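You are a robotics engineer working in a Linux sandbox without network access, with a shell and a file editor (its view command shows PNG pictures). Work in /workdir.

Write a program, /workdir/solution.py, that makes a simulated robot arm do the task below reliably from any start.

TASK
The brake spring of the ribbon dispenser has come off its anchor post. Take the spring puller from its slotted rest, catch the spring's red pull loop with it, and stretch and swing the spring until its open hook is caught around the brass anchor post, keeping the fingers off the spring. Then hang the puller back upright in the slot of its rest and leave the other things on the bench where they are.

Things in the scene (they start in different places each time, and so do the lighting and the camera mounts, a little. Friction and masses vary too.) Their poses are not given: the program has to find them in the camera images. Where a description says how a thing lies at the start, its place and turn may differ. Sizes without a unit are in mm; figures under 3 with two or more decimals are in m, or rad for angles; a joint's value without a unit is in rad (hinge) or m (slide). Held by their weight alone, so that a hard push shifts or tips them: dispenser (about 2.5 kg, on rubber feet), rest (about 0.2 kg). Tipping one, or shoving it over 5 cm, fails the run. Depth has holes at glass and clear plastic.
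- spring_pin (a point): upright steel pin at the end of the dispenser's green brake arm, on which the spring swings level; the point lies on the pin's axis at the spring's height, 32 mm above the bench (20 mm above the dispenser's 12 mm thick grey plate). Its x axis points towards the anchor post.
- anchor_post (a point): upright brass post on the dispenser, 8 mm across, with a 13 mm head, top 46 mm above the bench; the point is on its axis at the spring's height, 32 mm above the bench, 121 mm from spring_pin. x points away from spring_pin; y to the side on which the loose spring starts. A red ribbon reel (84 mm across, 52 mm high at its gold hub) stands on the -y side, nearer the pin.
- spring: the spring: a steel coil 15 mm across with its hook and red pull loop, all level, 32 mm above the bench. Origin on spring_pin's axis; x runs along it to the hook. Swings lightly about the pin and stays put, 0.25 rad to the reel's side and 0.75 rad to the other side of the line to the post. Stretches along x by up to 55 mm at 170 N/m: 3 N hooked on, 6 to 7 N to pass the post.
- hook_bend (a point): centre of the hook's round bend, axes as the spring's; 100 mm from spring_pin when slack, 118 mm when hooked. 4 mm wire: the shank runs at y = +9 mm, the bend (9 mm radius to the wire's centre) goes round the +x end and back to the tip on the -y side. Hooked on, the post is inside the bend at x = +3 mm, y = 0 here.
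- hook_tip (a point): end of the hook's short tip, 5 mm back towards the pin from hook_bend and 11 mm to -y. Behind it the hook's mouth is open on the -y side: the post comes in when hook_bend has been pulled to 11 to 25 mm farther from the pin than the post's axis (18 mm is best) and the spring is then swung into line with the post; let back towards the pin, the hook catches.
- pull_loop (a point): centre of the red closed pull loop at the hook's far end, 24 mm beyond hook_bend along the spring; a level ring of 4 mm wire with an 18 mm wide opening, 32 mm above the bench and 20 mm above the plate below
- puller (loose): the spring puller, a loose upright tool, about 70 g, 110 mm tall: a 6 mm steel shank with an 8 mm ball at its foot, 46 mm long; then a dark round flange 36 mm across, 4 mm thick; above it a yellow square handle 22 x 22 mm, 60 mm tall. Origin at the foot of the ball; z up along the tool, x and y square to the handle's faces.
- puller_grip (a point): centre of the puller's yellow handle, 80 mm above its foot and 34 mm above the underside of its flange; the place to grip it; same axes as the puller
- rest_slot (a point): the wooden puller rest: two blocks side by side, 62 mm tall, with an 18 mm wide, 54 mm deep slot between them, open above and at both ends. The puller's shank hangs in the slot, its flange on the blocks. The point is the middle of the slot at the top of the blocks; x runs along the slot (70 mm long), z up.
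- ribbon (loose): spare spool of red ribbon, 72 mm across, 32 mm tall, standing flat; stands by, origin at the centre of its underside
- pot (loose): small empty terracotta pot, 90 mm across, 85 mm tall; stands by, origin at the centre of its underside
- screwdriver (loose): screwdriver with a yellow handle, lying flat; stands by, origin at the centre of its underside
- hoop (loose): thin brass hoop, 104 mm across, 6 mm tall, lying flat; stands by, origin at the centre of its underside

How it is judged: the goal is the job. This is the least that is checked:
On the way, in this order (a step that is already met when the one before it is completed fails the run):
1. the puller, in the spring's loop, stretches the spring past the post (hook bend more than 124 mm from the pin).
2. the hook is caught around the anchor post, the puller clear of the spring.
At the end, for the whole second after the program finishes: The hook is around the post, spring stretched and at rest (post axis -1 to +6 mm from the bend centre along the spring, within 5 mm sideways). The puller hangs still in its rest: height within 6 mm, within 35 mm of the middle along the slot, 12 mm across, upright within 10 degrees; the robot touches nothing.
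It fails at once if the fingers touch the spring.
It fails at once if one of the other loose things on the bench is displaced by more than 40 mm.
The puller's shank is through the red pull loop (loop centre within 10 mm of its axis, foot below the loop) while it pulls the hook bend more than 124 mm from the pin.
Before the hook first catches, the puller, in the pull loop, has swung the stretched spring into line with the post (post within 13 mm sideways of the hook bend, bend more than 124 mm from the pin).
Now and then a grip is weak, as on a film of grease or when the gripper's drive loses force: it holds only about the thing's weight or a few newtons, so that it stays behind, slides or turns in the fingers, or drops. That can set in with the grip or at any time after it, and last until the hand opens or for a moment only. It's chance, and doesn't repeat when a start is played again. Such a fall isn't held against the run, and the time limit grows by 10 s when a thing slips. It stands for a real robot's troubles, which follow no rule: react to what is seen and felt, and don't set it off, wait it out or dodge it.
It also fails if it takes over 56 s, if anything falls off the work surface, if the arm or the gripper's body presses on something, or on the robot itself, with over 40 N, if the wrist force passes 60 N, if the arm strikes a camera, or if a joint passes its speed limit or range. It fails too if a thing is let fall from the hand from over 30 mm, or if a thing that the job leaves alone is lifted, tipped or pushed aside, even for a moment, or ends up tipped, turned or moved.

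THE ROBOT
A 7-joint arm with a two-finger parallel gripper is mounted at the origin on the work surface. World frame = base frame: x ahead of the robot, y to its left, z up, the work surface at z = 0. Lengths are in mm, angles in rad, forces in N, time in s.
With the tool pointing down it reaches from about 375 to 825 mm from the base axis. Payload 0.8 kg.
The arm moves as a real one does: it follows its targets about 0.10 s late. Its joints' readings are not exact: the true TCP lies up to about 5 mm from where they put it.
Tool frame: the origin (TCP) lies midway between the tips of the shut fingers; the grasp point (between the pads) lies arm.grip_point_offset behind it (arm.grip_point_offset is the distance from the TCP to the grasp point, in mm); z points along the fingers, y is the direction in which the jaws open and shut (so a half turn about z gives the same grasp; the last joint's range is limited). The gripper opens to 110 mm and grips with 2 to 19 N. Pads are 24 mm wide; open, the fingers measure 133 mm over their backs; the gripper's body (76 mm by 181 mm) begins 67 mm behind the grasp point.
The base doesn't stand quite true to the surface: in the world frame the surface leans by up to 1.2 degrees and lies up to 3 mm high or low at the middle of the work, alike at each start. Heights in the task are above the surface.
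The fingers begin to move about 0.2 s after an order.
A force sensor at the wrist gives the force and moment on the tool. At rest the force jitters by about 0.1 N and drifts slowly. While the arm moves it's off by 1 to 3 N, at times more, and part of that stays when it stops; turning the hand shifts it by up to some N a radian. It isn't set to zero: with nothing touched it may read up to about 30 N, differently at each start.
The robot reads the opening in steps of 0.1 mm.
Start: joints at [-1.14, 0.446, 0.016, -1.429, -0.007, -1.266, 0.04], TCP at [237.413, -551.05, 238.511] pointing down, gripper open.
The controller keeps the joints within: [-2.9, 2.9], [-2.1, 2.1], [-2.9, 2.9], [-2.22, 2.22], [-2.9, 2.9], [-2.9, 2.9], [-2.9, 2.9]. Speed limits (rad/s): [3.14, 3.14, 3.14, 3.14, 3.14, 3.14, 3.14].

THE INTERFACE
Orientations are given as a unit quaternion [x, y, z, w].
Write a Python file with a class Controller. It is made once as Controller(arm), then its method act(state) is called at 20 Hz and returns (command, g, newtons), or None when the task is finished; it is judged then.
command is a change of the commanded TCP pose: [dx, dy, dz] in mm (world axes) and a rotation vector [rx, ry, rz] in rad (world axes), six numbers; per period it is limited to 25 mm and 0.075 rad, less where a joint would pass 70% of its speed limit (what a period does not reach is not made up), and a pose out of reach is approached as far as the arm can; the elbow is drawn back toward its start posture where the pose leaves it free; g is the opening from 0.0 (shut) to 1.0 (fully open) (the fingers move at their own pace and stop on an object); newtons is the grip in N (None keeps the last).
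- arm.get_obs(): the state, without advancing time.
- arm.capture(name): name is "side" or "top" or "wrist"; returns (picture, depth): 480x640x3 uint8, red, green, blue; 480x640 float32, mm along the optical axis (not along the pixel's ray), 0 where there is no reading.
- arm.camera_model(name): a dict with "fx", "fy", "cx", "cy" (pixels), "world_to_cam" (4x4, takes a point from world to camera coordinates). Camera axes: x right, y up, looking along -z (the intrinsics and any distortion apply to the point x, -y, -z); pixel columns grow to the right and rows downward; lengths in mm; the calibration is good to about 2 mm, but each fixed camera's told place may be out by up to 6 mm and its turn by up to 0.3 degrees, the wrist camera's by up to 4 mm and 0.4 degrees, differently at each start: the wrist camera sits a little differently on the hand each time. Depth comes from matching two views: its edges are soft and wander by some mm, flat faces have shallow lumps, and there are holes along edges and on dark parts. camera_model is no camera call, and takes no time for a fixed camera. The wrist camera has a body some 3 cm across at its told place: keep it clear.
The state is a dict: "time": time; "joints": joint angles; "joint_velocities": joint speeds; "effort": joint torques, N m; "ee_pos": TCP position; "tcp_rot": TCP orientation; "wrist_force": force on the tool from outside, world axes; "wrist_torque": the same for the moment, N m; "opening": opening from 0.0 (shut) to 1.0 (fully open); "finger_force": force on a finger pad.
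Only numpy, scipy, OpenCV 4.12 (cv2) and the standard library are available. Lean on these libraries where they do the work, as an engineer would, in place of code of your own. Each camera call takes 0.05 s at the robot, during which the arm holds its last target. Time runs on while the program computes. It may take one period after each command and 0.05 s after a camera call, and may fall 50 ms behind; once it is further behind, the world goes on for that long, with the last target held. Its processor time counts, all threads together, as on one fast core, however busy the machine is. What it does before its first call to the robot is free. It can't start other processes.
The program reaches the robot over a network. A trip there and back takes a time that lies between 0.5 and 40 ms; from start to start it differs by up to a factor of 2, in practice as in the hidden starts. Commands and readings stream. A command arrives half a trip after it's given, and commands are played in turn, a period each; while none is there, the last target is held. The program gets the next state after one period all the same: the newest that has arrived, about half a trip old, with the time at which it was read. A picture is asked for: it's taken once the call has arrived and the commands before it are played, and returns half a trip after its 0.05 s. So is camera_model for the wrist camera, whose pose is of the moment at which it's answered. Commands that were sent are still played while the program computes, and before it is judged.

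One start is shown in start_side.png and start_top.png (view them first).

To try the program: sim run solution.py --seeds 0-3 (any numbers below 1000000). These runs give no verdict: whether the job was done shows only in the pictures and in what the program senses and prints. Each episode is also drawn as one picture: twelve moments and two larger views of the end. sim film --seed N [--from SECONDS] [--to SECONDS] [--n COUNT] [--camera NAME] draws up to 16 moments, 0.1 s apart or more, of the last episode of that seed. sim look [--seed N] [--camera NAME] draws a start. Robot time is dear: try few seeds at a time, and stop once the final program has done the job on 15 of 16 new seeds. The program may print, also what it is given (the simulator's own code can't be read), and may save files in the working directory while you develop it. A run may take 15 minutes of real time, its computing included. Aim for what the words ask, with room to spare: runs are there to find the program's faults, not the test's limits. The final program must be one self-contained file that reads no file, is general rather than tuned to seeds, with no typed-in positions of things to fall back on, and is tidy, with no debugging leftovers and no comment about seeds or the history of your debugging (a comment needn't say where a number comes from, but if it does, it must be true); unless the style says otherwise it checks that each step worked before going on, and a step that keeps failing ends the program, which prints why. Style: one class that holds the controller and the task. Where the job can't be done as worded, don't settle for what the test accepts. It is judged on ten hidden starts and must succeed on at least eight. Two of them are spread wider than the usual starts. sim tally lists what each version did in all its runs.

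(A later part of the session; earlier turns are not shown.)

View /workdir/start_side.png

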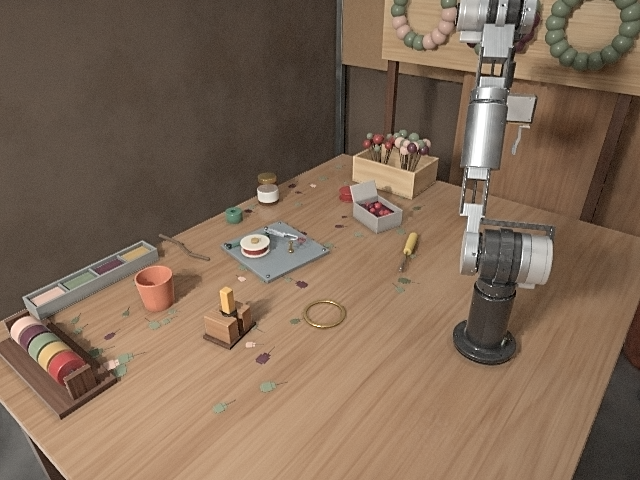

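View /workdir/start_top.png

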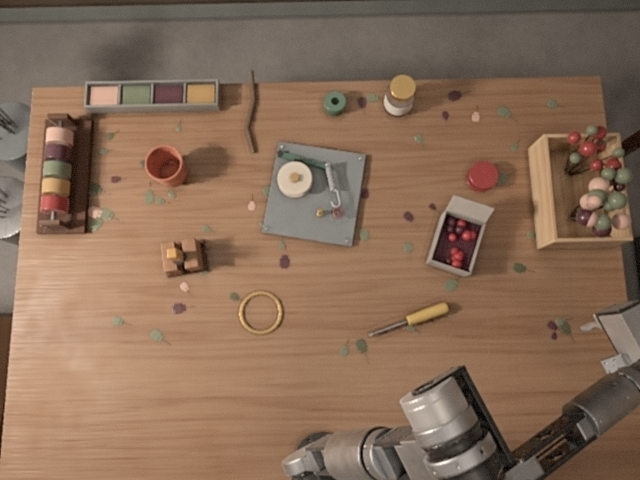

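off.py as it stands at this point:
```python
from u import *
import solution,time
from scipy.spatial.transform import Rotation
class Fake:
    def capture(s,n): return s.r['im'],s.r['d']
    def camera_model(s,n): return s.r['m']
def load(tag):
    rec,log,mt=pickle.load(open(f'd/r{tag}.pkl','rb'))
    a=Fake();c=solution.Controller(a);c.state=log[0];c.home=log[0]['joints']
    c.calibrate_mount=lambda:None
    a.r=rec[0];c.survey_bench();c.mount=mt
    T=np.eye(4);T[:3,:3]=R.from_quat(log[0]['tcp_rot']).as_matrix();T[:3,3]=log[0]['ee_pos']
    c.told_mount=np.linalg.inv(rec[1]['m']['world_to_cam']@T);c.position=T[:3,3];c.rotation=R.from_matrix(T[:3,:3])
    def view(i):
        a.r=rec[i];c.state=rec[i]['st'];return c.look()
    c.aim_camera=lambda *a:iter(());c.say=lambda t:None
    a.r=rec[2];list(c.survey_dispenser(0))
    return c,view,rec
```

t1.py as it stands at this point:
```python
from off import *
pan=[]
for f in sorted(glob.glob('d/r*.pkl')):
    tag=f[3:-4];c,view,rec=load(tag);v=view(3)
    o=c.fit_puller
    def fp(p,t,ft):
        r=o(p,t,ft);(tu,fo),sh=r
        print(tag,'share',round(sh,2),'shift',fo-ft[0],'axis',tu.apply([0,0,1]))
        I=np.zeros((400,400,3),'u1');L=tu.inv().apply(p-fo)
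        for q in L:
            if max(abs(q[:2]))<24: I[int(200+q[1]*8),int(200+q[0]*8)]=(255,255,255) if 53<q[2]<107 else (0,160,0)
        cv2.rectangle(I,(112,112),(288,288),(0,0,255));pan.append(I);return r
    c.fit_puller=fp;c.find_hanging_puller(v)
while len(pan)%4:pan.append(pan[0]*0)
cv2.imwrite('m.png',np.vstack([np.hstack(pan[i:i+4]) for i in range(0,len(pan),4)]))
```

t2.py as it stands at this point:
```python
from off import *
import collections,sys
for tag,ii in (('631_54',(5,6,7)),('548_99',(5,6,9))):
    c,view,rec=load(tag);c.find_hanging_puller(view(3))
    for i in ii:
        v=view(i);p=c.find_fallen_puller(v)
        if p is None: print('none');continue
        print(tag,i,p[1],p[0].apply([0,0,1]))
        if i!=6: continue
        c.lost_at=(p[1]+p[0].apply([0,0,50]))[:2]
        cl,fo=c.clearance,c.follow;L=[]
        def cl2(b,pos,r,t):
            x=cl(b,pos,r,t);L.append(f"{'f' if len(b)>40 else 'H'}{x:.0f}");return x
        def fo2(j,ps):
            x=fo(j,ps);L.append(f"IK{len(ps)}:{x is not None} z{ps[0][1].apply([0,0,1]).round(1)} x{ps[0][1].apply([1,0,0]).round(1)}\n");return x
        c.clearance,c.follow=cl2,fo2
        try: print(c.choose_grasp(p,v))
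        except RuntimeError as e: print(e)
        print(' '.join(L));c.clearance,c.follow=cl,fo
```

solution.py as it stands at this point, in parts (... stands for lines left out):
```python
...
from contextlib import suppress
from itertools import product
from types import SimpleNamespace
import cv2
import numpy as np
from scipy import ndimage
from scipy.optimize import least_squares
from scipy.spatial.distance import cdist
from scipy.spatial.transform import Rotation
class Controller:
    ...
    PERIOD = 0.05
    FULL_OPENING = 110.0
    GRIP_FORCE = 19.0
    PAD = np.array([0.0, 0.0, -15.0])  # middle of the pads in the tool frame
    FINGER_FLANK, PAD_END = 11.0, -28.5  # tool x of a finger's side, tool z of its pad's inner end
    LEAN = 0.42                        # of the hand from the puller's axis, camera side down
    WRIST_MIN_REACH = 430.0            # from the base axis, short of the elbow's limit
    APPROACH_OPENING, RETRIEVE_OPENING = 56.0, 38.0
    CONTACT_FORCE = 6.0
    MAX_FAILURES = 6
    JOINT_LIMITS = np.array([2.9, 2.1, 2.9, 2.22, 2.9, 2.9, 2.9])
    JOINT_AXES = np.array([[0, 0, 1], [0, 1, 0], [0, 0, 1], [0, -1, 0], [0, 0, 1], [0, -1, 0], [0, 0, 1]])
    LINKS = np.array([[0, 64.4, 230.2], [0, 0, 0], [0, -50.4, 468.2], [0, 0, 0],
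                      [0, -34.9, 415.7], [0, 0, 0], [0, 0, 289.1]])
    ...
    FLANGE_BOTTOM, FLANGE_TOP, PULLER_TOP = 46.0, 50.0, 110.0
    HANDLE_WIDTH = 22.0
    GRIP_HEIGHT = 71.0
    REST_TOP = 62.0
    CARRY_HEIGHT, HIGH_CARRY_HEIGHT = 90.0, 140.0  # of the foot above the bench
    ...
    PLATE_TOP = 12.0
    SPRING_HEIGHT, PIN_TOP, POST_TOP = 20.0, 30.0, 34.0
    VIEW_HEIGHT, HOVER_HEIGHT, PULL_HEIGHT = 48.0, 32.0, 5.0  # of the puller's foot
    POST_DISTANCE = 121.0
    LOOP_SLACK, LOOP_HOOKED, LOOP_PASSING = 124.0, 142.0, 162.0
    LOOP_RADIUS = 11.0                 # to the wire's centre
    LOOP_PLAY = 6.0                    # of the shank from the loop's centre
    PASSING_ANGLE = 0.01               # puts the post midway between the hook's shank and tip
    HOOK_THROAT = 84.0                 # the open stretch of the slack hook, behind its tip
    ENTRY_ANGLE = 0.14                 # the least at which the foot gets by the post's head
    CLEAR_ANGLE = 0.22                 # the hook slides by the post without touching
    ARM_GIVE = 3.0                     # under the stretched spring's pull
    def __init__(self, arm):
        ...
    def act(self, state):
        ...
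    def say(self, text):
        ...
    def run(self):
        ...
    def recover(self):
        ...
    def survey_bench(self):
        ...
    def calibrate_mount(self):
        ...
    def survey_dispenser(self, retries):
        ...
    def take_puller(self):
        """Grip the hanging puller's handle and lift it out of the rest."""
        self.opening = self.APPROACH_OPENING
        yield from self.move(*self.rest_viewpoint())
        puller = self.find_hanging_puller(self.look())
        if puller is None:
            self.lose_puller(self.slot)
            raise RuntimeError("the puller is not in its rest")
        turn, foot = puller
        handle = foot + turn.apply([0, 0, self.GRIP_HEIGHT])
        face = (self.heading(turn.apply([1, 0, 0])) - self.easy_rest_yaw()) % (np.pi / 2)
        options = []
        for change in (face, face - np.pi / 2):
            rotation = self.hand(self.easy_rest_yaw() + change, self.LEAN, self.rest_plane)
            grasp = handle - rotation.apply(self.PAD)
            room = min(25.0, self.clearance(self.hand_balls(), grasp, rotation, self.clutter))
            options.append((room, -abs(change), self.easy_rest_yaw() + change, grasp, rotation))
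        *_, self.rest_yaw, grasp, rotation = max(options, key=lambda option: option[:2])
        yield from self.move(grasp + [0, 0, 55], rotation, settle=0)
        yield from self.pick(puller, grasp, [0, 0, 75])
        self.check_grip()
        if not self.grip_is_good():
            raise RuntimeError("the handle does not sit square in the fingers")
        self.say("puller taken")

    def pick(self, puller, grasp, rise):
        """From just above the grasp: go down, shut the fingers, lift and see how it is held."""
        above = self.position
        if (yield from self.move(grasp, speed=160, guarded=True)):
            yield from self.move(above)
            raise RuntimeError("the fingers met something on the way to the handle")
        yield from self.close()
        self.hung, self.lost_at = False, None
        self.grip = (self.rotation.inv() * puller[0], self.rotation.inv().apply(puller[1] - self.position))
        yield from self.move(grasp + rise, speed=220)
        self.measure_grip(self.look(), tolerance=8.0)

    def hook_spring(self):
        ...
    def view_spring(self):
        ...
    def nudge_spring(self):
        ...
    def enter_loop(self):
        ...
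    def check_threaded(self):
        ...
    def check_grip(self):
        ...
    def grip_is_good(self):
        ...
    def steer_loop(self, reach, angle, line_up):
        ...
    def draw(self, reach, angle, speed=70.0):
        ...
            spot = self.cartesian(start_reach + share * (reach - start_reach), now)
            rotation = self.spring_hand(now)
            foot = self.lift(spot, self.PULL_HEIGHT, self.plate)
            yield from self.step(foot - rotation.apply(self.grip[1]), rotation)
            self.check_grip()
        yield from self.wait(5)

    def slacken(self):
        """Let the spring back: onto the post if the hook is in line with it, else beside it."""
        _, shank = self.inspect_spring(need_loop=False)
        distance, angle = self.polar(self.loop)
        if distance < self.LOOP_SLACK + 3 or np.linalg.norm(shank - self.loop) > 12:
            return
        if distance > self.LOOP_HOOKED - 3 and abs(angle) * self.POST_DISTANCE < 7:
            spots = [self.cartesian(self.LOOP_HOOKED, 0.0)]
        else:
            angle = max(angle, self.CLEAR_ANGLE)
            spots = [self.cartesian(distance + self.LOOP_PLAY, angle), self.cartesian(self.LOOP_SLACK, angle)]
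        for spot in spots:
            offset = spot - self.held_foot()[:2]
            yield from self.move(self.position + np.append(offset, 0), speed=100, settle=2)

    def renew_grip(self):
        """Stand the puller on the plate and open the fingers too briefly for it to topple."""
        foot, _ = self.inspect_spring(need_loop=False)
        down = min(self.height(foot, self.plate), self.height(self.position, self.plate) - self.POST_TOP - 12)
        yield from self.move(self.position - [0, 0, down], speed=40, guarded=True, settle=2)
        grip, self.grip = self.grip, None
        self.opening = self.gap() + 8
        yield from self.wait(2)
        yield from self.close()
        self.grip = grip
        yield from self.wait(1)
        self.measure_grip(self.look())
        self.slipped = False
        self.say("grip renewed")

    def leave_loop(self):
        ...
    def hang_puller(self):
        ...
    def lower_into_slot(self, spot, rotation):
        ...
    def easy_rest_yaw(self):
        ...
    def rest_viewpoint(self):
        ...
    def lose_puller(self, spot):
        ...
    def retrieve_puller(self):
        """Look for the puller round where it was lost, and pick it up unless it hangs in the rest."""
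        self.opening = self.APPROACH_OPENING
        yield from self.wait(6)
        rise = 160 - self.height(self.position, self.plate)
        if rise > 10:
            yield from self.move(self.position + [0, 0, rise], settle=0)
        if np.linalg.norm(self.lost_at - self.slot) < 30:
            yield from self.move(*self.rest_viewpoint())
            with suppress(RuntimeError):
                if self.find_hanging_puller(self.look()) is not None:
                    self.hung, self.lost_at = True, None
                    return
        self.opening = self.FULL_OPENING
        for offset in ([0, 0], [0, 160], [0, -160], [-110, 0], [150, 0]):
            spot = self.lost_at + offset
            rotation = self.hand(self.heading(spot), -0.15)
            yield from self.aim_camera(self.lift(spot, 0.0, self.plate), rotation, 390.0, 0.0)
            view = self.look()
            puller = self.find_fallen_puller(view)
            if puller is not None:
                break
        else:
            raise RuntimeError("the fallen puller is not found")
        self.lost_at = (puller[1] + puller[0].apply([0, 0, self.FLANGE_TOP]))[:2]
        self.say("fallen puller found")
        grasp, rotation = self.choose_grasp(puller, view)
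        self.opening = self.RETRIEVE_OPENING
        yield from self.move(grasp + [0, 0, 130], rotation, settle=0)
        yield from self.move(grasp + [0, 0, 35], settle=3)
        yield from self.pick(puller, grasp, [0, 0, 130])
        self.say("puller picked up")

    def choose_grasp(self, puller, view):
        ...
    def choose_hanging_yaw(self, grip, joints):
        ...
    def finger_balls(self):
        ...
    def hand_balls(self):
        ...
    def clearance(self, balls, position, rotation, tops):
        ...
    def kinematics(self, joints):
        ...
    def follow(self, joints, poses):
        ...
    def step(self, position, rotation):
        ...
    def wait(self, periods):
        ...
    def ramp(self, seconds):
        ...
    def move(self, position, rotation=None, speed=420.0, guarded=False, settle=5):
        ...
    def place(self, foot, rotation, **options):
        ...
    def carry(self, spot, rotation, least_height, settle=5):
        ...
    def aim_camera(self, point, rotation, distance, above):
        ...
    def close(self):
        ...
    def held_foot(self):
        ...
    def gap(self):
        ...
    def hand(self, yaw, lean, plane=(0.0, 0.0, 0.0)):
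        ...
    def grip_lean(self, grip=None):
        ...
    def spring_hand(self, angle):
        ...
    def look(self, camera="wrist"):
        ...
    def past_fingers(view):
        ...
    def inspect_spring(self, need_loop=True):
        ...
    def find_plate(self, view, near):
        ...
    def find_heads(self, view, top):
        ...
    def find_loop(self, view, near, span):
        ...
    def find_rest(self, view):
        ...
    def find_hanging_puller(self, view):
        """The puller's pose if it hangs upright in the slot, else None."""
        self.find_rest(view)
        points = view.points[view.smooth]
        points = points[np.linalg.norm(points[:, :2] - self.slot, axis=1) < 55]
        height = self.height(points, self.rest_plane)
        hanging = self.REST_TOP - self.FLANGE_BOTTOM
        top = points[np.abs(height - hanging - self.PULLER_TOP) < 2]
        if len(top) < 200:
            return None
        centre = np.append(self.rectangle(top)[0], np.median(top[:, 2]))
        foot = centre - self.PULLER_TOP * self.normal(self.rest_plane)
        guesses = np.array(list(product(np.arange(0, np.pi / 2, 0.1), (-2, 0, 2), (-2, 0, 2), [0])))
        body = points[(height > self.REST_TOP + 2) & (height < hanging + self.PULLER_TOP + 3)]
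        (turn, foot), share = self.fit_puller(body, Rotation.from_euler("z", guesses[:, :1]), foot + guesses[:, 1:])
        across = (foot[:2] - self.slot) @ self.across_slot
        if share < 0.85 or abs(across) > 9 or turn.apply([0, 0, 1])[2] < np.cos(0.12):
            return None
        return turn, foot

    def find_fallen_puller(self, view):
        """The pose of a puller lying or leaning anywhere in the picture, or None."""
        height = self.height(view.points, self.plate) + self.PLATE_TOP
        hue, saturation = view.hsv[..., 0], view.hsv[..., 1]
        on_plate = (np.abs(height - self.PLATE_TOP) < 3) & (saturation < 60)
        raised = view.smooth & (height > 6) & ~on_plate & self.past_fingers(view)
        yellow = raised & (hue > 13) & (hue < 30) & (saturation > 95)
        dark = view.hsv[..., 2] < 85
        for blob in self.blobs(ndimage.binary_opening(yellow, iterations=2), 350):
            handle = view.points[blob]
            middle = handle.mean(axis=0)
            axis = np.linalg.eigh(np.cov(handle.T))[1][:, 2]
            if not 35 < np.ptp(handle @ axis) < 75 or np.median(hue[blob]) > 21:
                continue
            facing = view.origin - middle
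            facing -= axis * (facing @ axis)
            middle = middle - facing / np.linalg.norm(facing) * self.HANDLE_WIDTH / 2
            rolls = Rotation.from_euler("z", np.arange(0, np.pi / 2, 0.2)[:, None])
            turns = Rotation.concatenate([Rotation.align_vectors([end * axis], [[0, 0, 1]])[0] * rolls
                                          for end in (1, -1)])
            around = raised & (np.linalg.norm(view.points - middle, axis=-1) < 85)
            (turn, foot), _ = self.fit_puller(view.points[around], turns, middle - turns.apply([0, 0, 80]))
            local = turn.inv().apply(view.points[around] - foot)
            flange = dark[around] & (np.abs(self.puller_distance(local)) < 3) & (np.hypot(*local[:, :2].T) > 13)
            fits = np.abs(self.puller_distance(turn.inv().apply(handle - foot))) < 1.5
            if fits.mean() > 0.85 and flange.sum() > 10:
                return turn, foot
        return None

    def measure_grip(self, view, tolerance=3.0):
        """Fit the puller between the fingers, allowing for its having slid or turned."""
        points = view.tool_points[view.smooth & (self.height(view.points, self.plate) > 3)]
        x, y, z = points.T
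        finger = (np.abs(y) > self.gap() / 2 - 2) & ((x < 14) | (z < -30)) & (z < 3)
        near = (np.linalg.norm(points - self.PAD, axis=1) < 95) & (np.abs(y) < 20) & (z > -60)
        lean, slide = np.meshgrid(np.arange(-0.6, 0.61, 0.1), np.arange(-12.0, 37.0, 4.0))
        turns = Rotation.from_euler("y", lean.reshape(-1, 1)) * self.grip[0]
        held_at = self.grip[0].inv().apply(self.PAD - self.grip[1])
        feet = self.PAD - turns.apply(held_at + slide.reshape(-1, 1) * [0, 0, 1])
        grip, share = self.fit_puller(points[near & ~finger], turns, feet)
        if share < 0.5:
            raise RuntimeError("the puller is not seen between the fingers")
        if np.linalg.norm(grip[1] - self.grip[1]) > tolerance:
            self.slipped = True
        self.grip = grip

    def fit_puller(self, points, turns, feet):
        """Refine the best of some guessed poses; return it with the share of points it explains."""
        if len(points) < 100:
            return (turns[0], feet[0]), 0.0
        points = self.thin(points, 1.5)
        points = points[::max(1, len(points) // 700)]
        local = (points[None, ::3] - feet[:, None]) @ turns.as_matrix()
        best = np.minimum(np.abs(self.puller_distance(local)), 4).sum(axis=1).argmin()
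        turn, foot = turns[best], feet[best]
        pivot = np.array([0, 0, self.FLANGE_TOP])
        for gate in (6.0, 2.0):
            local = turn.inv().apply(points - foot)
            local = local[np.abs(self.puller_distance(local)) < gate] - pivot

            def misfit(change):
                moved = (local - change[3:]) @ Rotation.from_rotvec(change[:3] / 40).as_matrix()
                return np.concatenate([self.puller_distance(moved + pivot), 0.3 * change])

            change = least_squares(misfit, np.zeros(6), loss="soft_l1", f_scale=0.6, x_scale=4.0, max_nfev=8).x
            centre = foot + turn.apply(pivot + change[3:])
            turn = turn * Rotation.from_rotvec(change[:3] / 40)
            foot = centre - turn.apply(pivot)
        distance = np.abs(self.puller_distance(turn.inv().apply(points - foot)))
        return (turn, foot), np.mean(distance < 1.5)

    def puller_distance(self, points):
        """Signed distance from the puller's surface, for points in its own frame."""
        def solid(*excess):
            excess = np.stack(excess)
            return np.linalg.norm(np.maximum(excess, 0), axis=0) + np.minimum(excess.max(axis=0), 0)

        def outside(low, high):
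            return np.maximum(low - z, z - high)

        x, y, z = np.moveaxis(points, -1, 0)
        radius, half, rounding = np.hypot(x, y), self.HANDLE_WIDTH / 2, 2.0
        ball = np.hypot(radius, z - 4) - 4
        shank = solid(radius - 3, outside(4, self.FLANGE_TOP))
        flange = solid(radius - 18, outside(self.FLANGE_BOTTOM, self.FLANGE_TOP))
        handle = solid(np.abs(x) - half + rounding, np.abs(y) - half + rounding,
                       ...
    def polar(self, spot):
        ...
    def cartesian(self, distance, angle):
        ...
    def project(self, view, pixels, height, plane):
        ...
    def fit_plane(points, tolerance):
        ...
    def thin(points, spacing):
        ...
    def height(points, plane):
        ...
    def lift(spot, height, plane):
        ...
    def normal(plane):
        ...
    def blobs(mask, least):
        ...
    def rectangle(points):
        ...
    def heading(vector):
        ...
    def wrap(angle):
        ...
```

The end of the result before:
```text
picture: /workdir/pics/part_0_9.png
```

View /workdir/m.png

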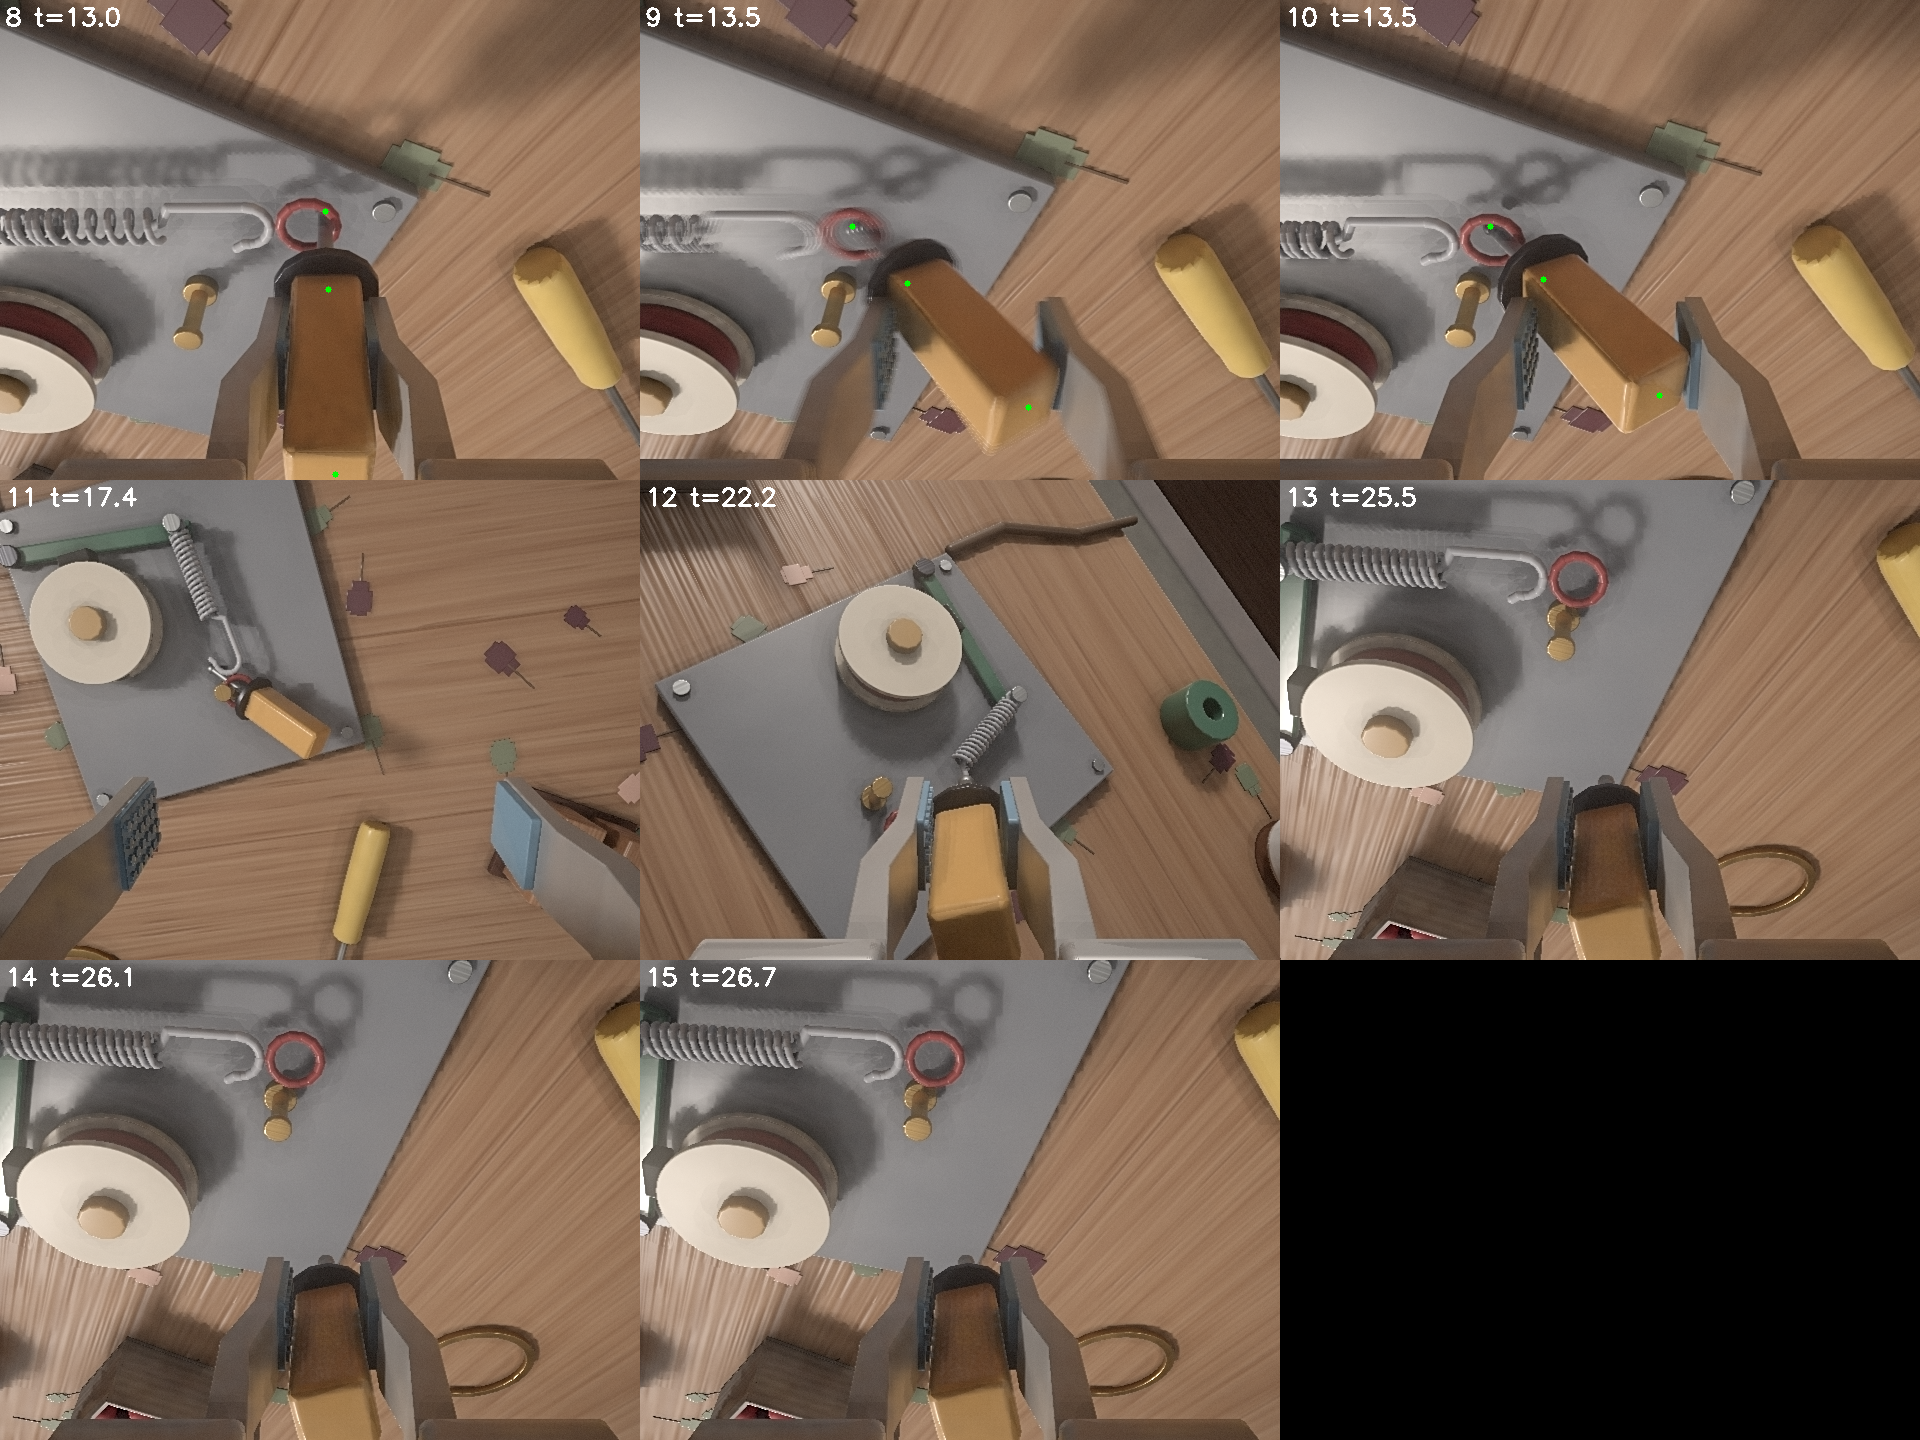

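```bash
cd /workdir; cat > p8.py <<'E'
exec(open('ed.py').read())
fn('slacken','''
    def slacken(self):
        """Let the spring back, onto the post if the hook is in line with it, else beside it. This
        brings the hand over the loop, which rights a puller that has pried the fingers apart."""
        _, shank = self.inspect_spring(need_loop=False)
        distance, angle = self.polar(self.loop)
        if np.linalg.norm(shank - self.loop) > 12:
            spots = [shank]
        elif distance < self.LOOP_SLACK + 10:
            spots = [self.cartesian(self.LOOP_SLACK, angle)]
        elif abs(angle) * self.POST_DISTANCE < 7:
            spots = [self.cartesian(self.LOOP_HOOKED, 0.0)]
        else:
            angle = max(angle, self.CLEAR_ANGLE)
            spots = [self.cartesian(distance + self.LOOP_PLAY, angle), self.cartesian(self.LOOP_SLACK, angle)]
        for spot in spots:
            upright_foot = self.position + self.rotation.apply(self.grip[1] * [1, 0, 1])
            yield from self.move(self.position + np.append(spot - upright_foot[:2], 0), speed=120, settle=2)
''')
fn('measure_grip','''
    def measure_grip(self, view, tolerance=3.0):
        """Fit the puller between the fingers, allowing for its having slid or turned."""
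        points = view.tool_points[view.smooth & (self.height(view.points, self.plate) > 3)]
        x, y, z = points.T
        finger = (np.abs(y) > self.gap() / 2 - 2) & ((x < 14) | (z < -30)) & (z < 3)
        near = (np.linalg.norm(points - self.PAD, axis=1) < 95) & (np.abs(y) < 20) & (z > -60)
        points = points[near & ~finger]
        leans, heights = self.grip_lean() + np.arange(-0.6, 0.61, 0.1), np.arange(62.0, 112.0, 4.0)
        usual = product([0], leans, [0], heights, [0])
        anyhow = product((-0.5, 0, 0.5), leans[::2], (0, 0.4, 0.8, 1.2), heights[::2], (-8, 0, 8))
        grip, share = None, 0.5
        for guesses in (usual, anyhow):
            pry, lean, roll, height, offset = np.array(list(guesses)).T
            turns = Rotation.from_euler("XYZ", np.column_stack([pry, np.pi - lean, roll]))
            feet = self.PAD + np.outer(offset, [1, 0, 0]) - turns.apply(np.outer(height, [0, 0, 1]))
            fit = self.fit_puller(points, Rotation.concatenate([turns, self.grip[0]]), np.vstack([feet, self.grip[1]]))
            if fit[1] > share:
                grip, share = fit
            if share > 0.7:
                break
        if grip is None:
            raise RuntimeError("the puller is not seen between the fingers")
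        if np.linalg.norm(grip[1] - self.grip[1]) > tolerance:
            self.slipped = True
        self.grip = grip
'''.replace("np.pi - lean","np.pi + lean"))
open('solution.py','w').write(s)
E
python3 p8.py; cat > t4.py <<'E'
from off import *
import sys
c,view,rec=load('638_20')
o=c.fit_puller
def fp(*a):
    t=time.process_time();r=o(*a);print('   ',len(a[1]),round(r[1],2),round(time.process_time()-t,3));return r
c.fit_puller=fp
for i in (8,9,10,12,13,14):
    c.grip=rec[7]['grip'];v=view(i)
    try:c.measure_grip(v);print(i,c.grip[1],c.grip_lean(),c.grip[0].apply([0,0,1]),c.grip[0].apply([1,0,0]),c.grip[0].inv().apply(c.PAD-c.grip[1]))
    except RuntimeError as e:print(i,e)
E
python3 t4.py
```

```text
    170 0.9 0.038
8 [30.885  0.373 49.577] 0.41894554955453667 [-0.407  0.014 -0.913] [ 0.007 -1.    -0.018] [ 1.35   1.964 71.544]
    170 0.99 0.046
9 [ 24.238 -47.54   48.174] 0.33761634246599515 [-0.27   0.58  -0.769] [-0.081 -0.809 -0.582] [ 0.28   1.99  82.671]
    170 0.59 0.03
    1765 0.99 0.218
10 [ 23.196 -49.23   52.632] 0.30818364663621417 [-0.248  0.576 -0.779] [-0.966 -0.085  0.245] [ 1.682 -0.811 86.788]
    170 0.46 0.036
    1765 0.4 0.41
12 the puller is not seen between the fingers
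    170 0.47 0.049
    1765 0.78 0.181
13 [ 4.345 -1.845 63.408] -0.00027749978069549215 [ 0.    -0.006 -1.   ] [-0.979  0.204 -0.001] [ 4.74   1.342 78.395]
    170 0.44 0.052
    1765 0.78 0.168
14 [ 4.902 -1.448 63.395] 0.0047923455806444994 [-0.005 -0.006 -1.   ] [-0.982  0.187  0.004] [ 4.808  1.054 78.407]
```

```bash
cd /workdir; cat > p9.py <<'E'
exec(open('ed.py').read())
fn('fit_puller','''
    def fit_puller(self, points, turns, feet):
        """Refine the best of some guessed poses; return it with the share of points it explains."""
        if len(points) < 100:
            return None, 0.0
        points = self.thin(points, 1.5)
        points = points[::max(1, len(points) // 700)]
        local = (points[None, ::5] - feet[:, None]) @ turns.as_matrix()
        ranking = np.minimum(np.abs(self.puller_distance(local)), 4).sum(axis=1).argsort()
        best = (None, 0.0)
        for index in ranking[:4]:
            turn, foot = turns[index], feet[index]
            for gate in (6.0, 2.0):
                turn, foot = self.refine_puller(points, turn, foot, gate)
            share = np.mean(np.abs(self.puller_distance(turn.inv().apply(points - foot))) < 1.5)
            if share > best[1]:
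                best = ((turn, foot), share)
            if share > 0.7:
                break
        return best

    def refine_puller(self, points, turn, foot, gate):
        """Least-squares pose from the points within a distance of the guessed surface."""
        pivot, lever = np.array([0, 0, self.GRIP_HEIGHT]), np.array([40.0, 40.0, 10.0])
        local = turn.inv().apply(points - foot)
        local = local[np.abs(self.puller_distance(local)) < gate] - pivot

        def misfit(change):
            moved = (local - change[3:]) @ Rotation.from_rotvec(change[:3] / lever).as_matrix()
            return np.concatenate([self.puller_distance(moved + pivot), 0.3 * change])

        change = least_squares(misfit, np.zeros(6), loss="soft_l1", f_scale=0.6, x_scale=4.0, max_nfev=8).x
        refined = turn * Rotation.from_rotvec(change[:3] / lever)
        return refined, foot + turn.apply(pivot + change[3:]) - refined.apply(pivot)
''')
rep('''        (turn, foot), share = self.fit_puller(body, Rotation.from_euler("z", guesses[:, :1]), foot + guesses[:, 1:])
        across = (foot[:2] - self.slot) @ self.across_slot
        if share < 0.85 or abs(across) > 9 or turn.apply([0, 0, 1])[2] < np.cos(0.12):
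            return None
        return turn, foot
''','''        puller, share = self.fit_puller(body, Rotation.from_euler("z", guesses[:, :1]), foot + guesses[:, 1:])
        if share < 0.85:
            return None
        in_slot = abs((puller[1][:2] - self.slot) @ self.across_slot) < 9
        return puller if in_slot and puller[0].apply([0, 0, 1])[2] > np.cos(0.12) else None
''')
rep("            (turn, foot), _ = self.fit_puller(view.points[around], turns, middle - turns.apply([0, 0, 80]))\n",
"""            puller, _ = self.fit_puller(view.points[around], turns, middle - turns.apply([0, 0, 80]))
            if puller is None:
                continue
            turn, foot = puller
""")
open('solution.py','w').write(s)
E
python3 p9.py; python3 t4.py; python3 t1.py; python3 t2.py | grep ^[56]; python3 - <<'E'
from off import *
c,view,rec=load('638_20')
for i in (12,13):
    v=view(i);p=v.tool_points[v.smooth];p=p[(np.linalg.norm(p-c.PAD,axis=1)<95)]
    I=np.zeros((720,1440,3),'u1')
    for a,o in((0,360),(1,1080)):
        for q in p[::3]:
            u,w=int(q[a]*4+o),int(q[2]*4+320)
            if 0<=w<720 and 0<=u<1440:I[w,u]=(255,255,255) if abs(q[1])<12 else (0,0,255)
    cv2.imwrite(f'm{i}.png',I)
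cv2.imwrite('m.png',np.vstack([cv2.imread('m12.png'),cv2.imread('m13.png')]))
E
```

View /workdir/m.png

```text
    170 0.9 0.042
8 [30.885  0.373 49.577] 0.4189438081786659 [-0.407  0.014 -0.913] [ 0.007 -1.    -0.019] [ 1.35   1.964 71.544]
    170 0.99 0.03
9 [ 24.24  -47.692  48.112] 0.338129283140693 [-0.27   0.582 -0.767] [-0.082 -0.808 -0.584] [ 0.296  1.98  82.712]
    170 1.0 0.026
10 [ 23.178 -49.594  52.435] 0.3088851984542486 [-0.247  0.581 -0.776] [-0.966 -0.086  0.244] [ 1.68  -0.85  86.838]
    170 0.46 0.108
    1765 0.78 0.187
12 [ 4.607 -1.207 63.452] 0.002458832990200955 [-0.002 -0.009 -1.   ] [-0.982  0.191  0.001] [ 4.705  1.069 78.448]
    170 0.47 0.107
    1765 0.78 0.197
13 [ 4.293 -1.867 63.414] -0.00105565021846749 [ 0.001 -0.005 -1.   ] [ 0.203  0.979 -0.005] [ 1.336 -4.745 78.399]
    170 0.78 0.103
14 [ 4.819 -1.899 63.397] 0.004391421224682466 [-0.004 -0.003 -1.   ] [-0.982  0.191  0.004] [ 4.801  1.245 78.411]
518_-12 share 0.97 shift [ 2.471 -0.093 -0.117] axis [-0.009 -0.001  1.   ]
521_38 share 0.99 shift [0.218 0.641 0.096] axis [-0.022  0.003  1.   ]
523_-16 share 0.98 shift [ 1.693  3.829 -0.113] axis [-0.025 -0.007  1.   ]
547_35 share 0.97 shift [-0.058  2.069 -0.194] axis [-0.015  0.002  1.   ]
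548_99 share 0.99 shift [ 0.919  3.538 -0.019] axis [-0.021 -0.006  1.   ]
577_-23 share 0.97 shift [-0.253  3.    -0.037] axis [-0.01  -0.006  1.   ]
586_-1 share 0.98 shift [-0.184  2.286 -0.194] axis [-0.02  -0.003  1.   ]
619_-27 share 0.97 shift [-0.01   2.526 -0.063] axis [-0.007  0.016  1.   ]
631_54 share 0.99 shift [-0.038  2.126 -0.138] axis [-0.023 -0.005  1.   ]
638_20 share 0.99 shift [1.033 4.047 0.061] axis [-0.016  0.004  1.   ]
631_54 5 [451.081  68.497  23.004] [-0.158 -0.981 -0.114]
631_54 6 [289.46  201.652  -5.587] [ 0.372 -0.928  0.003]
548_99 5 [494.761   2.977  42.579] [ 0.306  0.947 -0.101]
```

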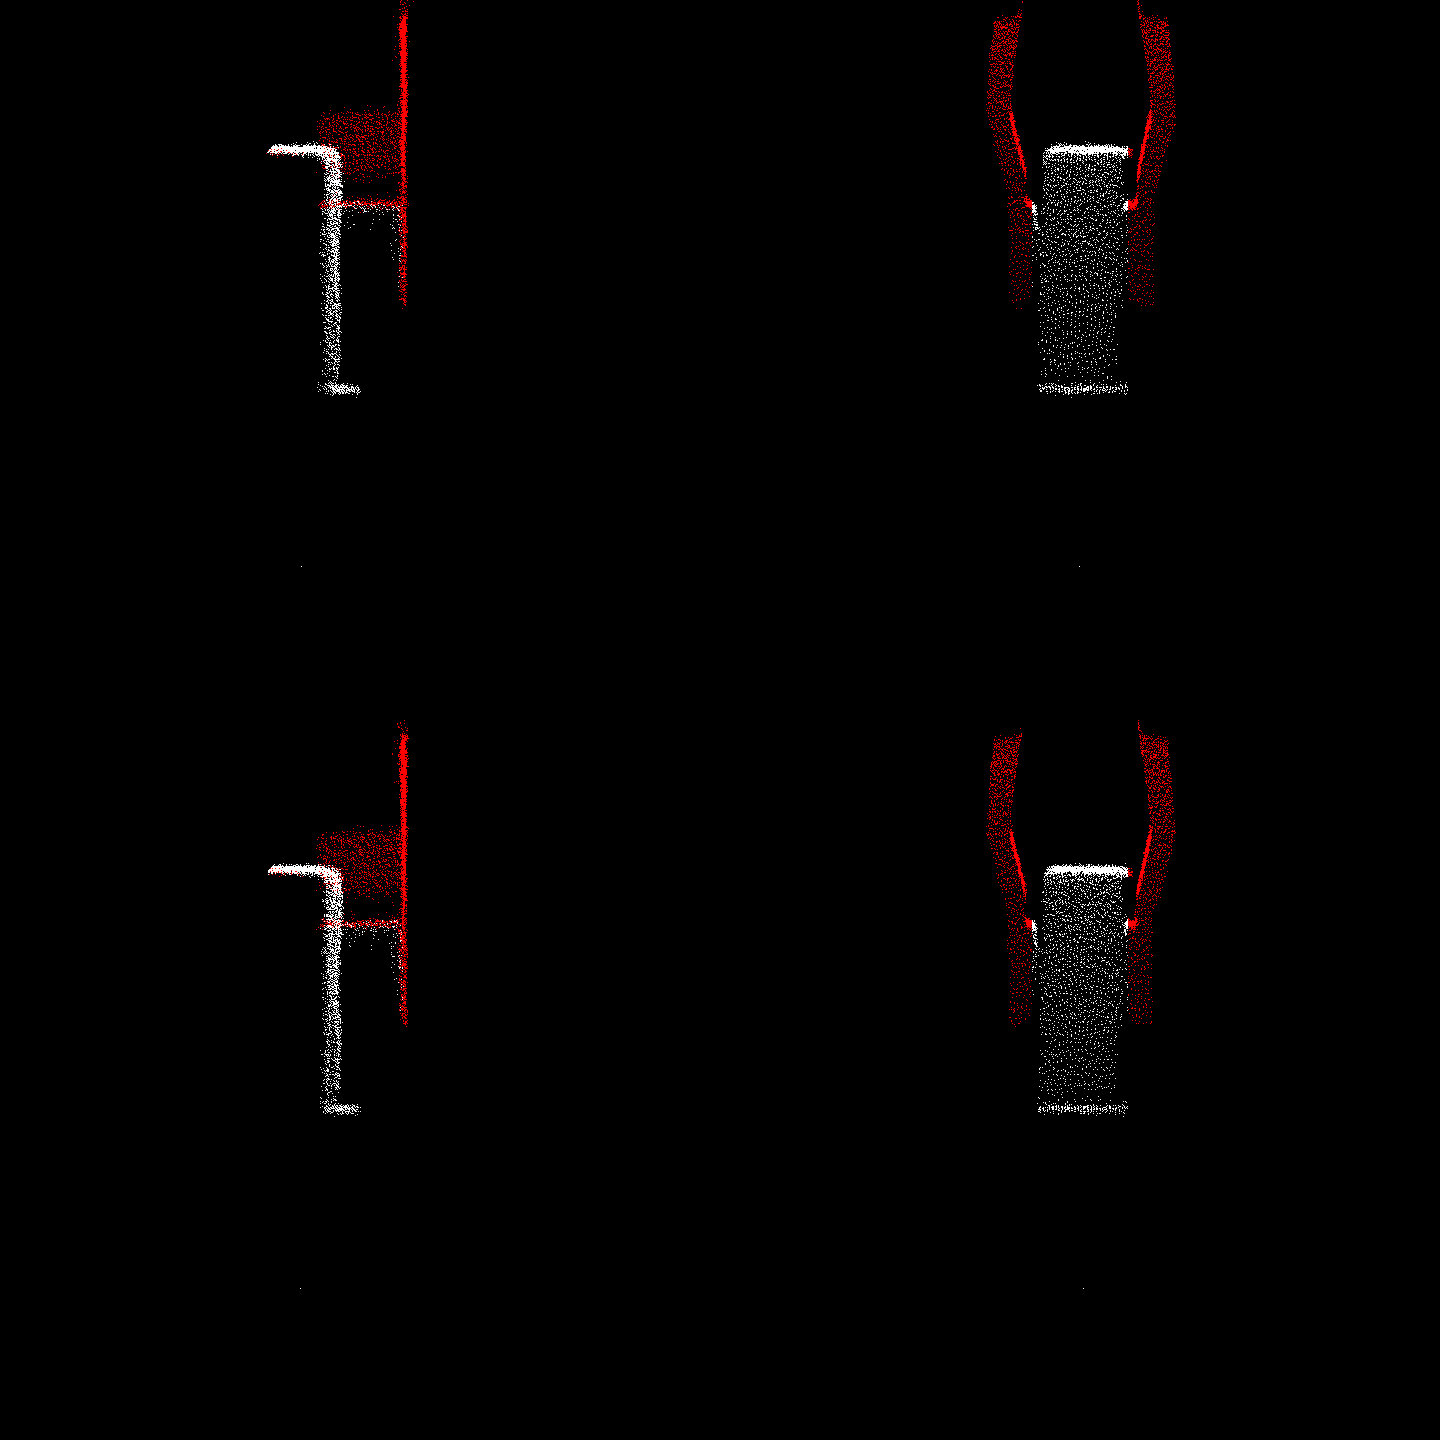

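```bash
cd /workdir; cat > p10.py <<'E'
exec(open('ed.py').read())
fn('fit_puller','''
    def fit_puller(self, points, camera, turns, feet):
        """Refine the best of some guessed poses; return it with the share of points it explains."""
        if len(points) < 100:
            return None, 0.0
        points = self.thin(points, 1.5)
        points = points[::max(1, len(points) // 700)]
        sight = camera - points
        before = points + 5 * sight / np.linalg.norm(sight, axis=1, keepdims=True)

        def misses(turn, foot, every):
            """Distances from the surface, capped; a face turned from the camera explains nothing."""
            distance, free = (self.puller_distance((p[::every] - foot[..., None, :]) @ turn.as_matrix())
                              for p in (points, before))
            return np.where(free < -1, 4, np.minimum(np.abs(distance), 4))

        best = (None, 0.0)
        for index in misses(turns, feet, 6).sum(axis=1).argsort()[:4]:
            turn, foot = turns[index], feet[index]
            for gate in (6.0, 2.0):
                turn, foot = self.refine_puller(points, turn, foot, gate)
            share = np.mean(misses(turn, foot, 1) < 1.5)
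            if share > best[1]:
                best = ((turn, foot), share)
            if share > 0.7:
                break
        return best
''')
rep('''self.fit_puller(body, Rotation.from_euler("z", guesses[:, :1]), foot + guesses[:, 1:])''','''self.fit_puller(body, view.origin, turns, foot + guesses[:, 1:])''')
rep('''        body = points[(height''','''        turns = Rotation.from_euler("z", guesses[:, :1])
        body = points[(height''')
rep("self.fit_puller(view.points[around], turns,","self.fit_puller(view.points[around], view.origin, turns,")
rep('''            fit = self.fit_puller(points, Rotation.concatenate([turns, self.grip[0]]), np.vstack([feet, self.grip[1]]))
''','''            turns, feet = Rotation.concatenate([turns, self.grip[0]]), np.vstack([feet, self.grip[1]])
            fit = self.fit_puller(points, self.mount[:3, 3], turns, feet)
''')
rep("(0, 0.4, 0.8, 1.2), heights[::2], (-8, 0, 8))","(0, 0.5, -0.5), heights[::2], (-16, -8, 0, 8, 16))")
rep("def pick(self, puller, grasp, rise):","def pick(self, puller, grasp, lifts):")
rep("        yield from self.move(grasp + rise, speed=220)\n","        for lift in lifts:\n            yield from self.move(grasp + lift, speed=220, settle=0)\n        yield from self.wait(5)\n")
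rep("self.pick(puller, grasp, [0, 0, 75])","self.pick(puller, grasp, [[0, 0, 75]])")
rep("        yield from self.pick(puller, grasp, [0, 0, 130])\n","""        axis = puller[0].apply([0, 0, 1])
        unthread = [self.FLANGE_BOTTOM * axis] if axis[2] > 0.3 else []
        yield from self.pick(puller, grasp, unthread + [[0, 0, 130]])
""")
open('solution.py','w').write(s)
E
python3 p10.py; sed -i 's/len(a\[1\])/len(a[2])/' t4.py; python3 t4.py;  (cat solution.py dbg.txt; echo "INJECT=weak('spring stretched',0.4)") > dev.py; sim run dev.py --seeds 9; (cat solution.py dbg.txt; echo "INJECT=weak('spring in line with the post',0.0,4.)") > dev.py; sim run dev.py --seeds 10
```

```text
    170 0.9 0.023
8 [30.885  0.373 49.577] 0.4189438081786659 [-0.407  0.014 -0.913] [ 0.007 -1.    -0.019] [ 1.35   1.964 71.544]
    170 0.99 0.032
9 [ 24.24  -47.692  48.112] 0.338129283140693 [-0.27   0.582 -0.767] [-0.082 -0.808 -0.584] [ 0.296  1.98  82.712]
    170 1.0 0.029
10 [ 23.178 -49.594  52.435] 0.3088851984542486 [-0.247  0.581 -0.776] [-0.966 -0.086  0.244] [ 1.68  -0.85  86.838]
    170 0.27 0.123
    2206 0.98 0.525
12 [-17.873   0.974  67.498] -0.010400141140141563 [ 0.01   0.023 -1.   ] [-0.983  0.186 -0.006] [-17.251   0.343  82.636]
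    170 0.26 0.146
    2206 0.99 0.279
13 [-18.101   0.533  67.44 ] -0.013576899484973726 [ 0.014  0.028 -1.   ] [-0.98   0.198 -0.008] [-17.212   0.551  82.63 ]
    170 0.27 0.201
    2206 0.99 0.282
14 [-17.599   1.129  67.483] -0.008701576281100085 [ 0.009  0.023 -1.   ] [-0.984  0.179 -0.004] [-17.147   0.052  82.586]
seed 9: ran (44.07 s, 1.25 s of it while the program computed)
  peaks (forces smoothed over 0.04 s; joint_speed as a share of its limit): {'wrist_N': 19.95, 'joint_speed': 0.51}
  printed:
      3.1 s  spring found, 0.45 rad from the post
          rest [ 417.14 -266.57] [0.47 0.88]
          grip [30.79 -0.11 49.61] lean 0.422 side 0.020 share 0.96 gap 21.9 ff 19.0
      7.7 s  puller taken
          grip [30.67  0.09 49.69] lean 0.419 side 0.017 share 0.91 gap 21.9 ff 19.0
          loop 123.5 lat 54.1 shank-loop [-33.68  54.89] foot h 48.8 post [586.08 -15.98] F [ -9.5   -6.08 -15.31]
          grip [30.68  0.08 49.71] lean 0.419 side 0.018 share 0.88 gap 21.9 ff 19.0
          loop 123.6 lat 53.4 shank-loop [ 2.11 -0.63] foot h 34.2 post [586.08 -15.98] F [ -9.69  -6.3  -15.12]
          grip [30.77  0.15 49.66] lean 0.419 side 0.017 share 0.85 gap 21.9 ff 19.0
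          loop 123.0 lat 53.7 shank-loop [-1.11 -0.74] foot h 5.2 post [586.08 -15.98] F [ -9.62  -6.51 -14.73]
     11.3 s  puller in the loop
          grip [30.52  0.26 49.75] lean 0.418 side 0.014 share 0.91 gap 21.9 ff 19.0
          loop 161.0 lat 52.8 shank-loop [-6.05 -3.49] foot h 6.4 post [585.89 -17.2 ] F [ -4.01  -3.27 -15.89]
     12.7 s  spring stretched
     13.2 s  failed: the puller is slipping in the fingers
          grip [ 24.23 -47.75  48.14] lean 0.344 side 0.582 share 0.99 gap 33.1 ff 2.8
          loop 127.0 lat 46.7 shank-loop [-2.95 -1.37] foot h 10.3 post [583.92 -17.25] F [ -9.34  -6.78 -12.15]
          ! 13.65 gap 41.6 ff 1.7
          ! 14.05 gap 25.3 ff 2.1
          grip [18.11 -9.19 61.76] lean 0.207 side 0.130 share 0.92 gap 25.3 ff 2.1
          loop 120.9 lat 43.0 shank-loop [1.67 4.16] foot h -0.7 post [583.92 -17.25] F [ -8.67  -6.63 -10.47]
     15.4 s  failed: the puller has left the fingers
     17.6 s  fallen puller found
          fallen foot [595.12 -53.39  21.6 ] axis [ 0.44 -0.77  0.45] x [0.75 0.6  0.28]
          cpu 0.14
          grasp [ 626.68 -104.36   48.64] z [-0.21  0.62 -0.76] x [-0.63  0.51  0.59]
          grip [19.05  0.26 67.18] lean 0.313 side 0.014 share 0.98 gap 21.9 ff 19.0
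     23.8 s  puller picked up
          grip [18.76 -0.07 67.25] lean 0.310 side 0.019 share 0.98 gap 21.9 ff 19.0
          rest [ 417.52 -266.54] [0.46 0.89]
          rest [ 417.27 -266.17] [0.47 0.88]
     30.3 s  puller hung up
          rest [ 417.09 -266.12] [0.46 0.89]
          grip [28.57  0.08 50.16] lean 0.415 side 0.019 share 0.96 gap 21.9 ff 19.0
     33.6 s  puller taken
          grip [28.57  0.   50.19] lean 0.415 side 0.018 share 0.91 gap 21.9 ff 19.0
          loop 219.9 lat -47.4 shank-loop [ 79.47 -66.86] foot h 47.2 post [585.53 -16.1 ] F [ -9.55  -6.44 -14.76]
          grip [28.44 -0.33 50.16] lean 0.413 side 0.021 share 0.98 gap 21.9 ff 19.0
     36.8 s  failed: the loop is not seen
          grip [28.45  0.02 50.14] lean 0.413 side 0.017 share 0.98 gap 21.9 ff 19.0
     37.8 s  failed: the loop is not seen
          grip [28.52 -0.08 50.19] lean 0.413 side 0.018 share 0.95 gap 21.9 ff 19.0
     38.4 s  failed: the loop is not seen
          grip [28.5  -0.05 50.15] lean 0.414 side 0.017 share 0.97 gap 21.9 ff 19.0
          loop 96.4 lat -79.6 shank-loop [-124.27   18.29] foot h 49.1 post [584.68 -14.17] F [-10.31  -7.16 -15.21]
     42.3 s  failed: the puller is not seen between the fingers
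     42.3 s  giving up: too many failed steps
    saved 638_20 qmin [-1.14  0.25 -0.28 -1.94 -0.14 -1.66 -2.67] qmax [-0.03  0.99  0.57 -1.04  0.59 -0.81  1.65]
seed 9 drawn, picture: /workdir/pics/film_23_9.png
1 run
seed 10: ran (27.52 s, 1.03 s of it while the program computed)
  peaks (forces smoothed over 0.04 s; joint_speed as a share of its limit): {'wrist_N': 6.94, 'joint_speed': 0.42}
  printed:
      2.9 s  spring found, 0.39 rad from the post
          rest [591.46 395.81] [0.09 1.  ]
          grip [28.68  0.16 50.84] lean 0.412 side -0.019 share 0.96 gap 21.9 ff 19.0
      7.4 s  puller taken
          grip [30.39 -0.44 54.25] lean 0.406 side 0.021 share 0.93 gap 21.9 ff 19.0
          loop 123.8 lat 45.9 shank-loop [-9.88 57.25] foot h 44.9 post [555.42  -6.77] F [ 6.07 32.78 18.11]
          grip [30.39  0.41 54.32] lean 0.406 side 0.014 share 0.87 gap 21.9 ff 19.0
          loop 124.7 lat 46.1 shank-loop [1.25 0.15] foot h 33.1 post [555.42  -6.77] F [ 6.   32.22 18.29]
          grip [30.59  0.18 54.22] lean 0.408 side 0.014 share 0.89 gap 21.9 ff 19.0
          loop 124.0 lat 46.2 shank-loop [-0.89 -0.68] foot h 5.2 post [555.42  -6.77] F [ 6.33 31.76 18.1 ]
     11.6 s  puller in the loop
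          grip [30.54 -0.   54.16] lean 0.408 side 0.015 share 0.90 gap 21.9 ff 19.0
          loop 160.5 lat 45.5 shank-loop [-7.11 -1.05] foot h 6.4 post [554.84  -8.08] F [12.43 33.45 17.27]
     13.0 s  spring stretched
          grip [30.64 -0.02 54.17] lean 0.410 side 0.016 share 0.90 gap 21.9 ff 19.0
          loop 159.8 lat 3.8 shank-loop [-7.21  1.34] foot h 6.4 post [554.2   -7.02] F [12.23 32.   16.87]
          grip [30.51  0.37 54.19] lean 0.408 side 0.012 share 0.89 gap 21.9 ff 19.0
          loop 161.8 lat 2.6 shank-loop [-7.6   1.54] foot h 6.9 post [554.39  -6.54] F [12.78 31.62 16.95]
     15.3 s  spring in line with the post
     15.5 s  failed: the puller is slipping in the fingers
          grip [ 26.3  -27.99  56.3 ] lean 0.350 side 0.347 share 0.98 gap 33.4 ff 3.8
          loop 140.8 lat -1.1 shank-loop [-6.51  1.3 ] foot h 6.5 post [553.4   -6.69] F [ 9.98 32.21 18.49]
          ! 15.93 gap 32.8 ff 3.3
          grip [27.8  -1.61 59.51] lean 0.344 side 0.035 share 0.90 gap 22.5 ff 3.9
          loop 141.4 lat -1.8 shank-loop [-4.06 -1.52] foot h 0.7 post [555.29  -7.84] F [ 6.67 31.56 18.32]
          ! 16.48 gap 22.5 ff 3.9
          grip [28.13 -0.53 61.11] lean 0.259 side 0.023 share 0.90 gap 22.5 ff 18.5
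     17.3 s  grip renewed
          grip [27.84 -0.79 61.14] lean 0.256 side 0.026 share 0.90 gap 22.5 ff 18.5
          loop 142.8 lat -1.6 shank-loop [-2.05 -4.29] foot h -0.7 post [556.14  -7.72] F [ 5.65 32.59 19.47]
          grip [28.14 -1.45 61.06] lean 0.259 side 0.031 share 0.88 gap 22.5 ff 18.5
          loop 142.6 lat -2.0 shank-loop [-0.67 -2.98] foot h -0.6 post [556.02  -7.47] F [ 6.11 31.93 18.98]
          grip [28.25 -1.27 61.07] lean 0.261 side 0.030 share 0.88 gap 22.5 ff 18.5
          loop 141.9 lat -1.9 shank-loop [-0.82 -0.87] foot h -0.6 post [555.32  -7.38] F [ 5.94 32.2  17.88]
          grip [28.42 -1.45 61.01] lean 0.264 side 0.032 share 0.89 gap 22.5 ff 18.5
          grip [28.21 -1.02 61.03] lean 0.261 side 0.026 share 0.96 gap 22.5 ff 18.5
          grip [27.94 -1.17 61.1 ] lean 0.257 side 0.030 share 0.99 gap 22.5 ff 18.5
          loop 141.2 lat -0.6 shank-loop [ 3.45 12.8 ] foot h 48.3 post [555.11  -6.34] F [ 5.74 31.94 17.98]
     20.2 s  puller out of the loop, spring hooked
          grip [28.   -1.1  61.19] lean 0.258 side 0.028 share 0.98 gap 22.5 ff 18.5
          rest [591.49 396.35] [0.08 1.  ]
          rest [590.56 397.  ] [0.08 1.  ]
     25.9 s  puller hung up
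     25.9 s  done: the spring is hooked and the puller hangs in its rest
    saved 608_11 qmin [-1.14  0.24 -0.07 -1.9  -0.16 -1.79  0.04] qmax [ 0.47  1.03  0.45 -0.73  0.53 -0.84  1.55]
seed 10 drawn, picture: /workdir/pics/film_24_10.png
1 run
```

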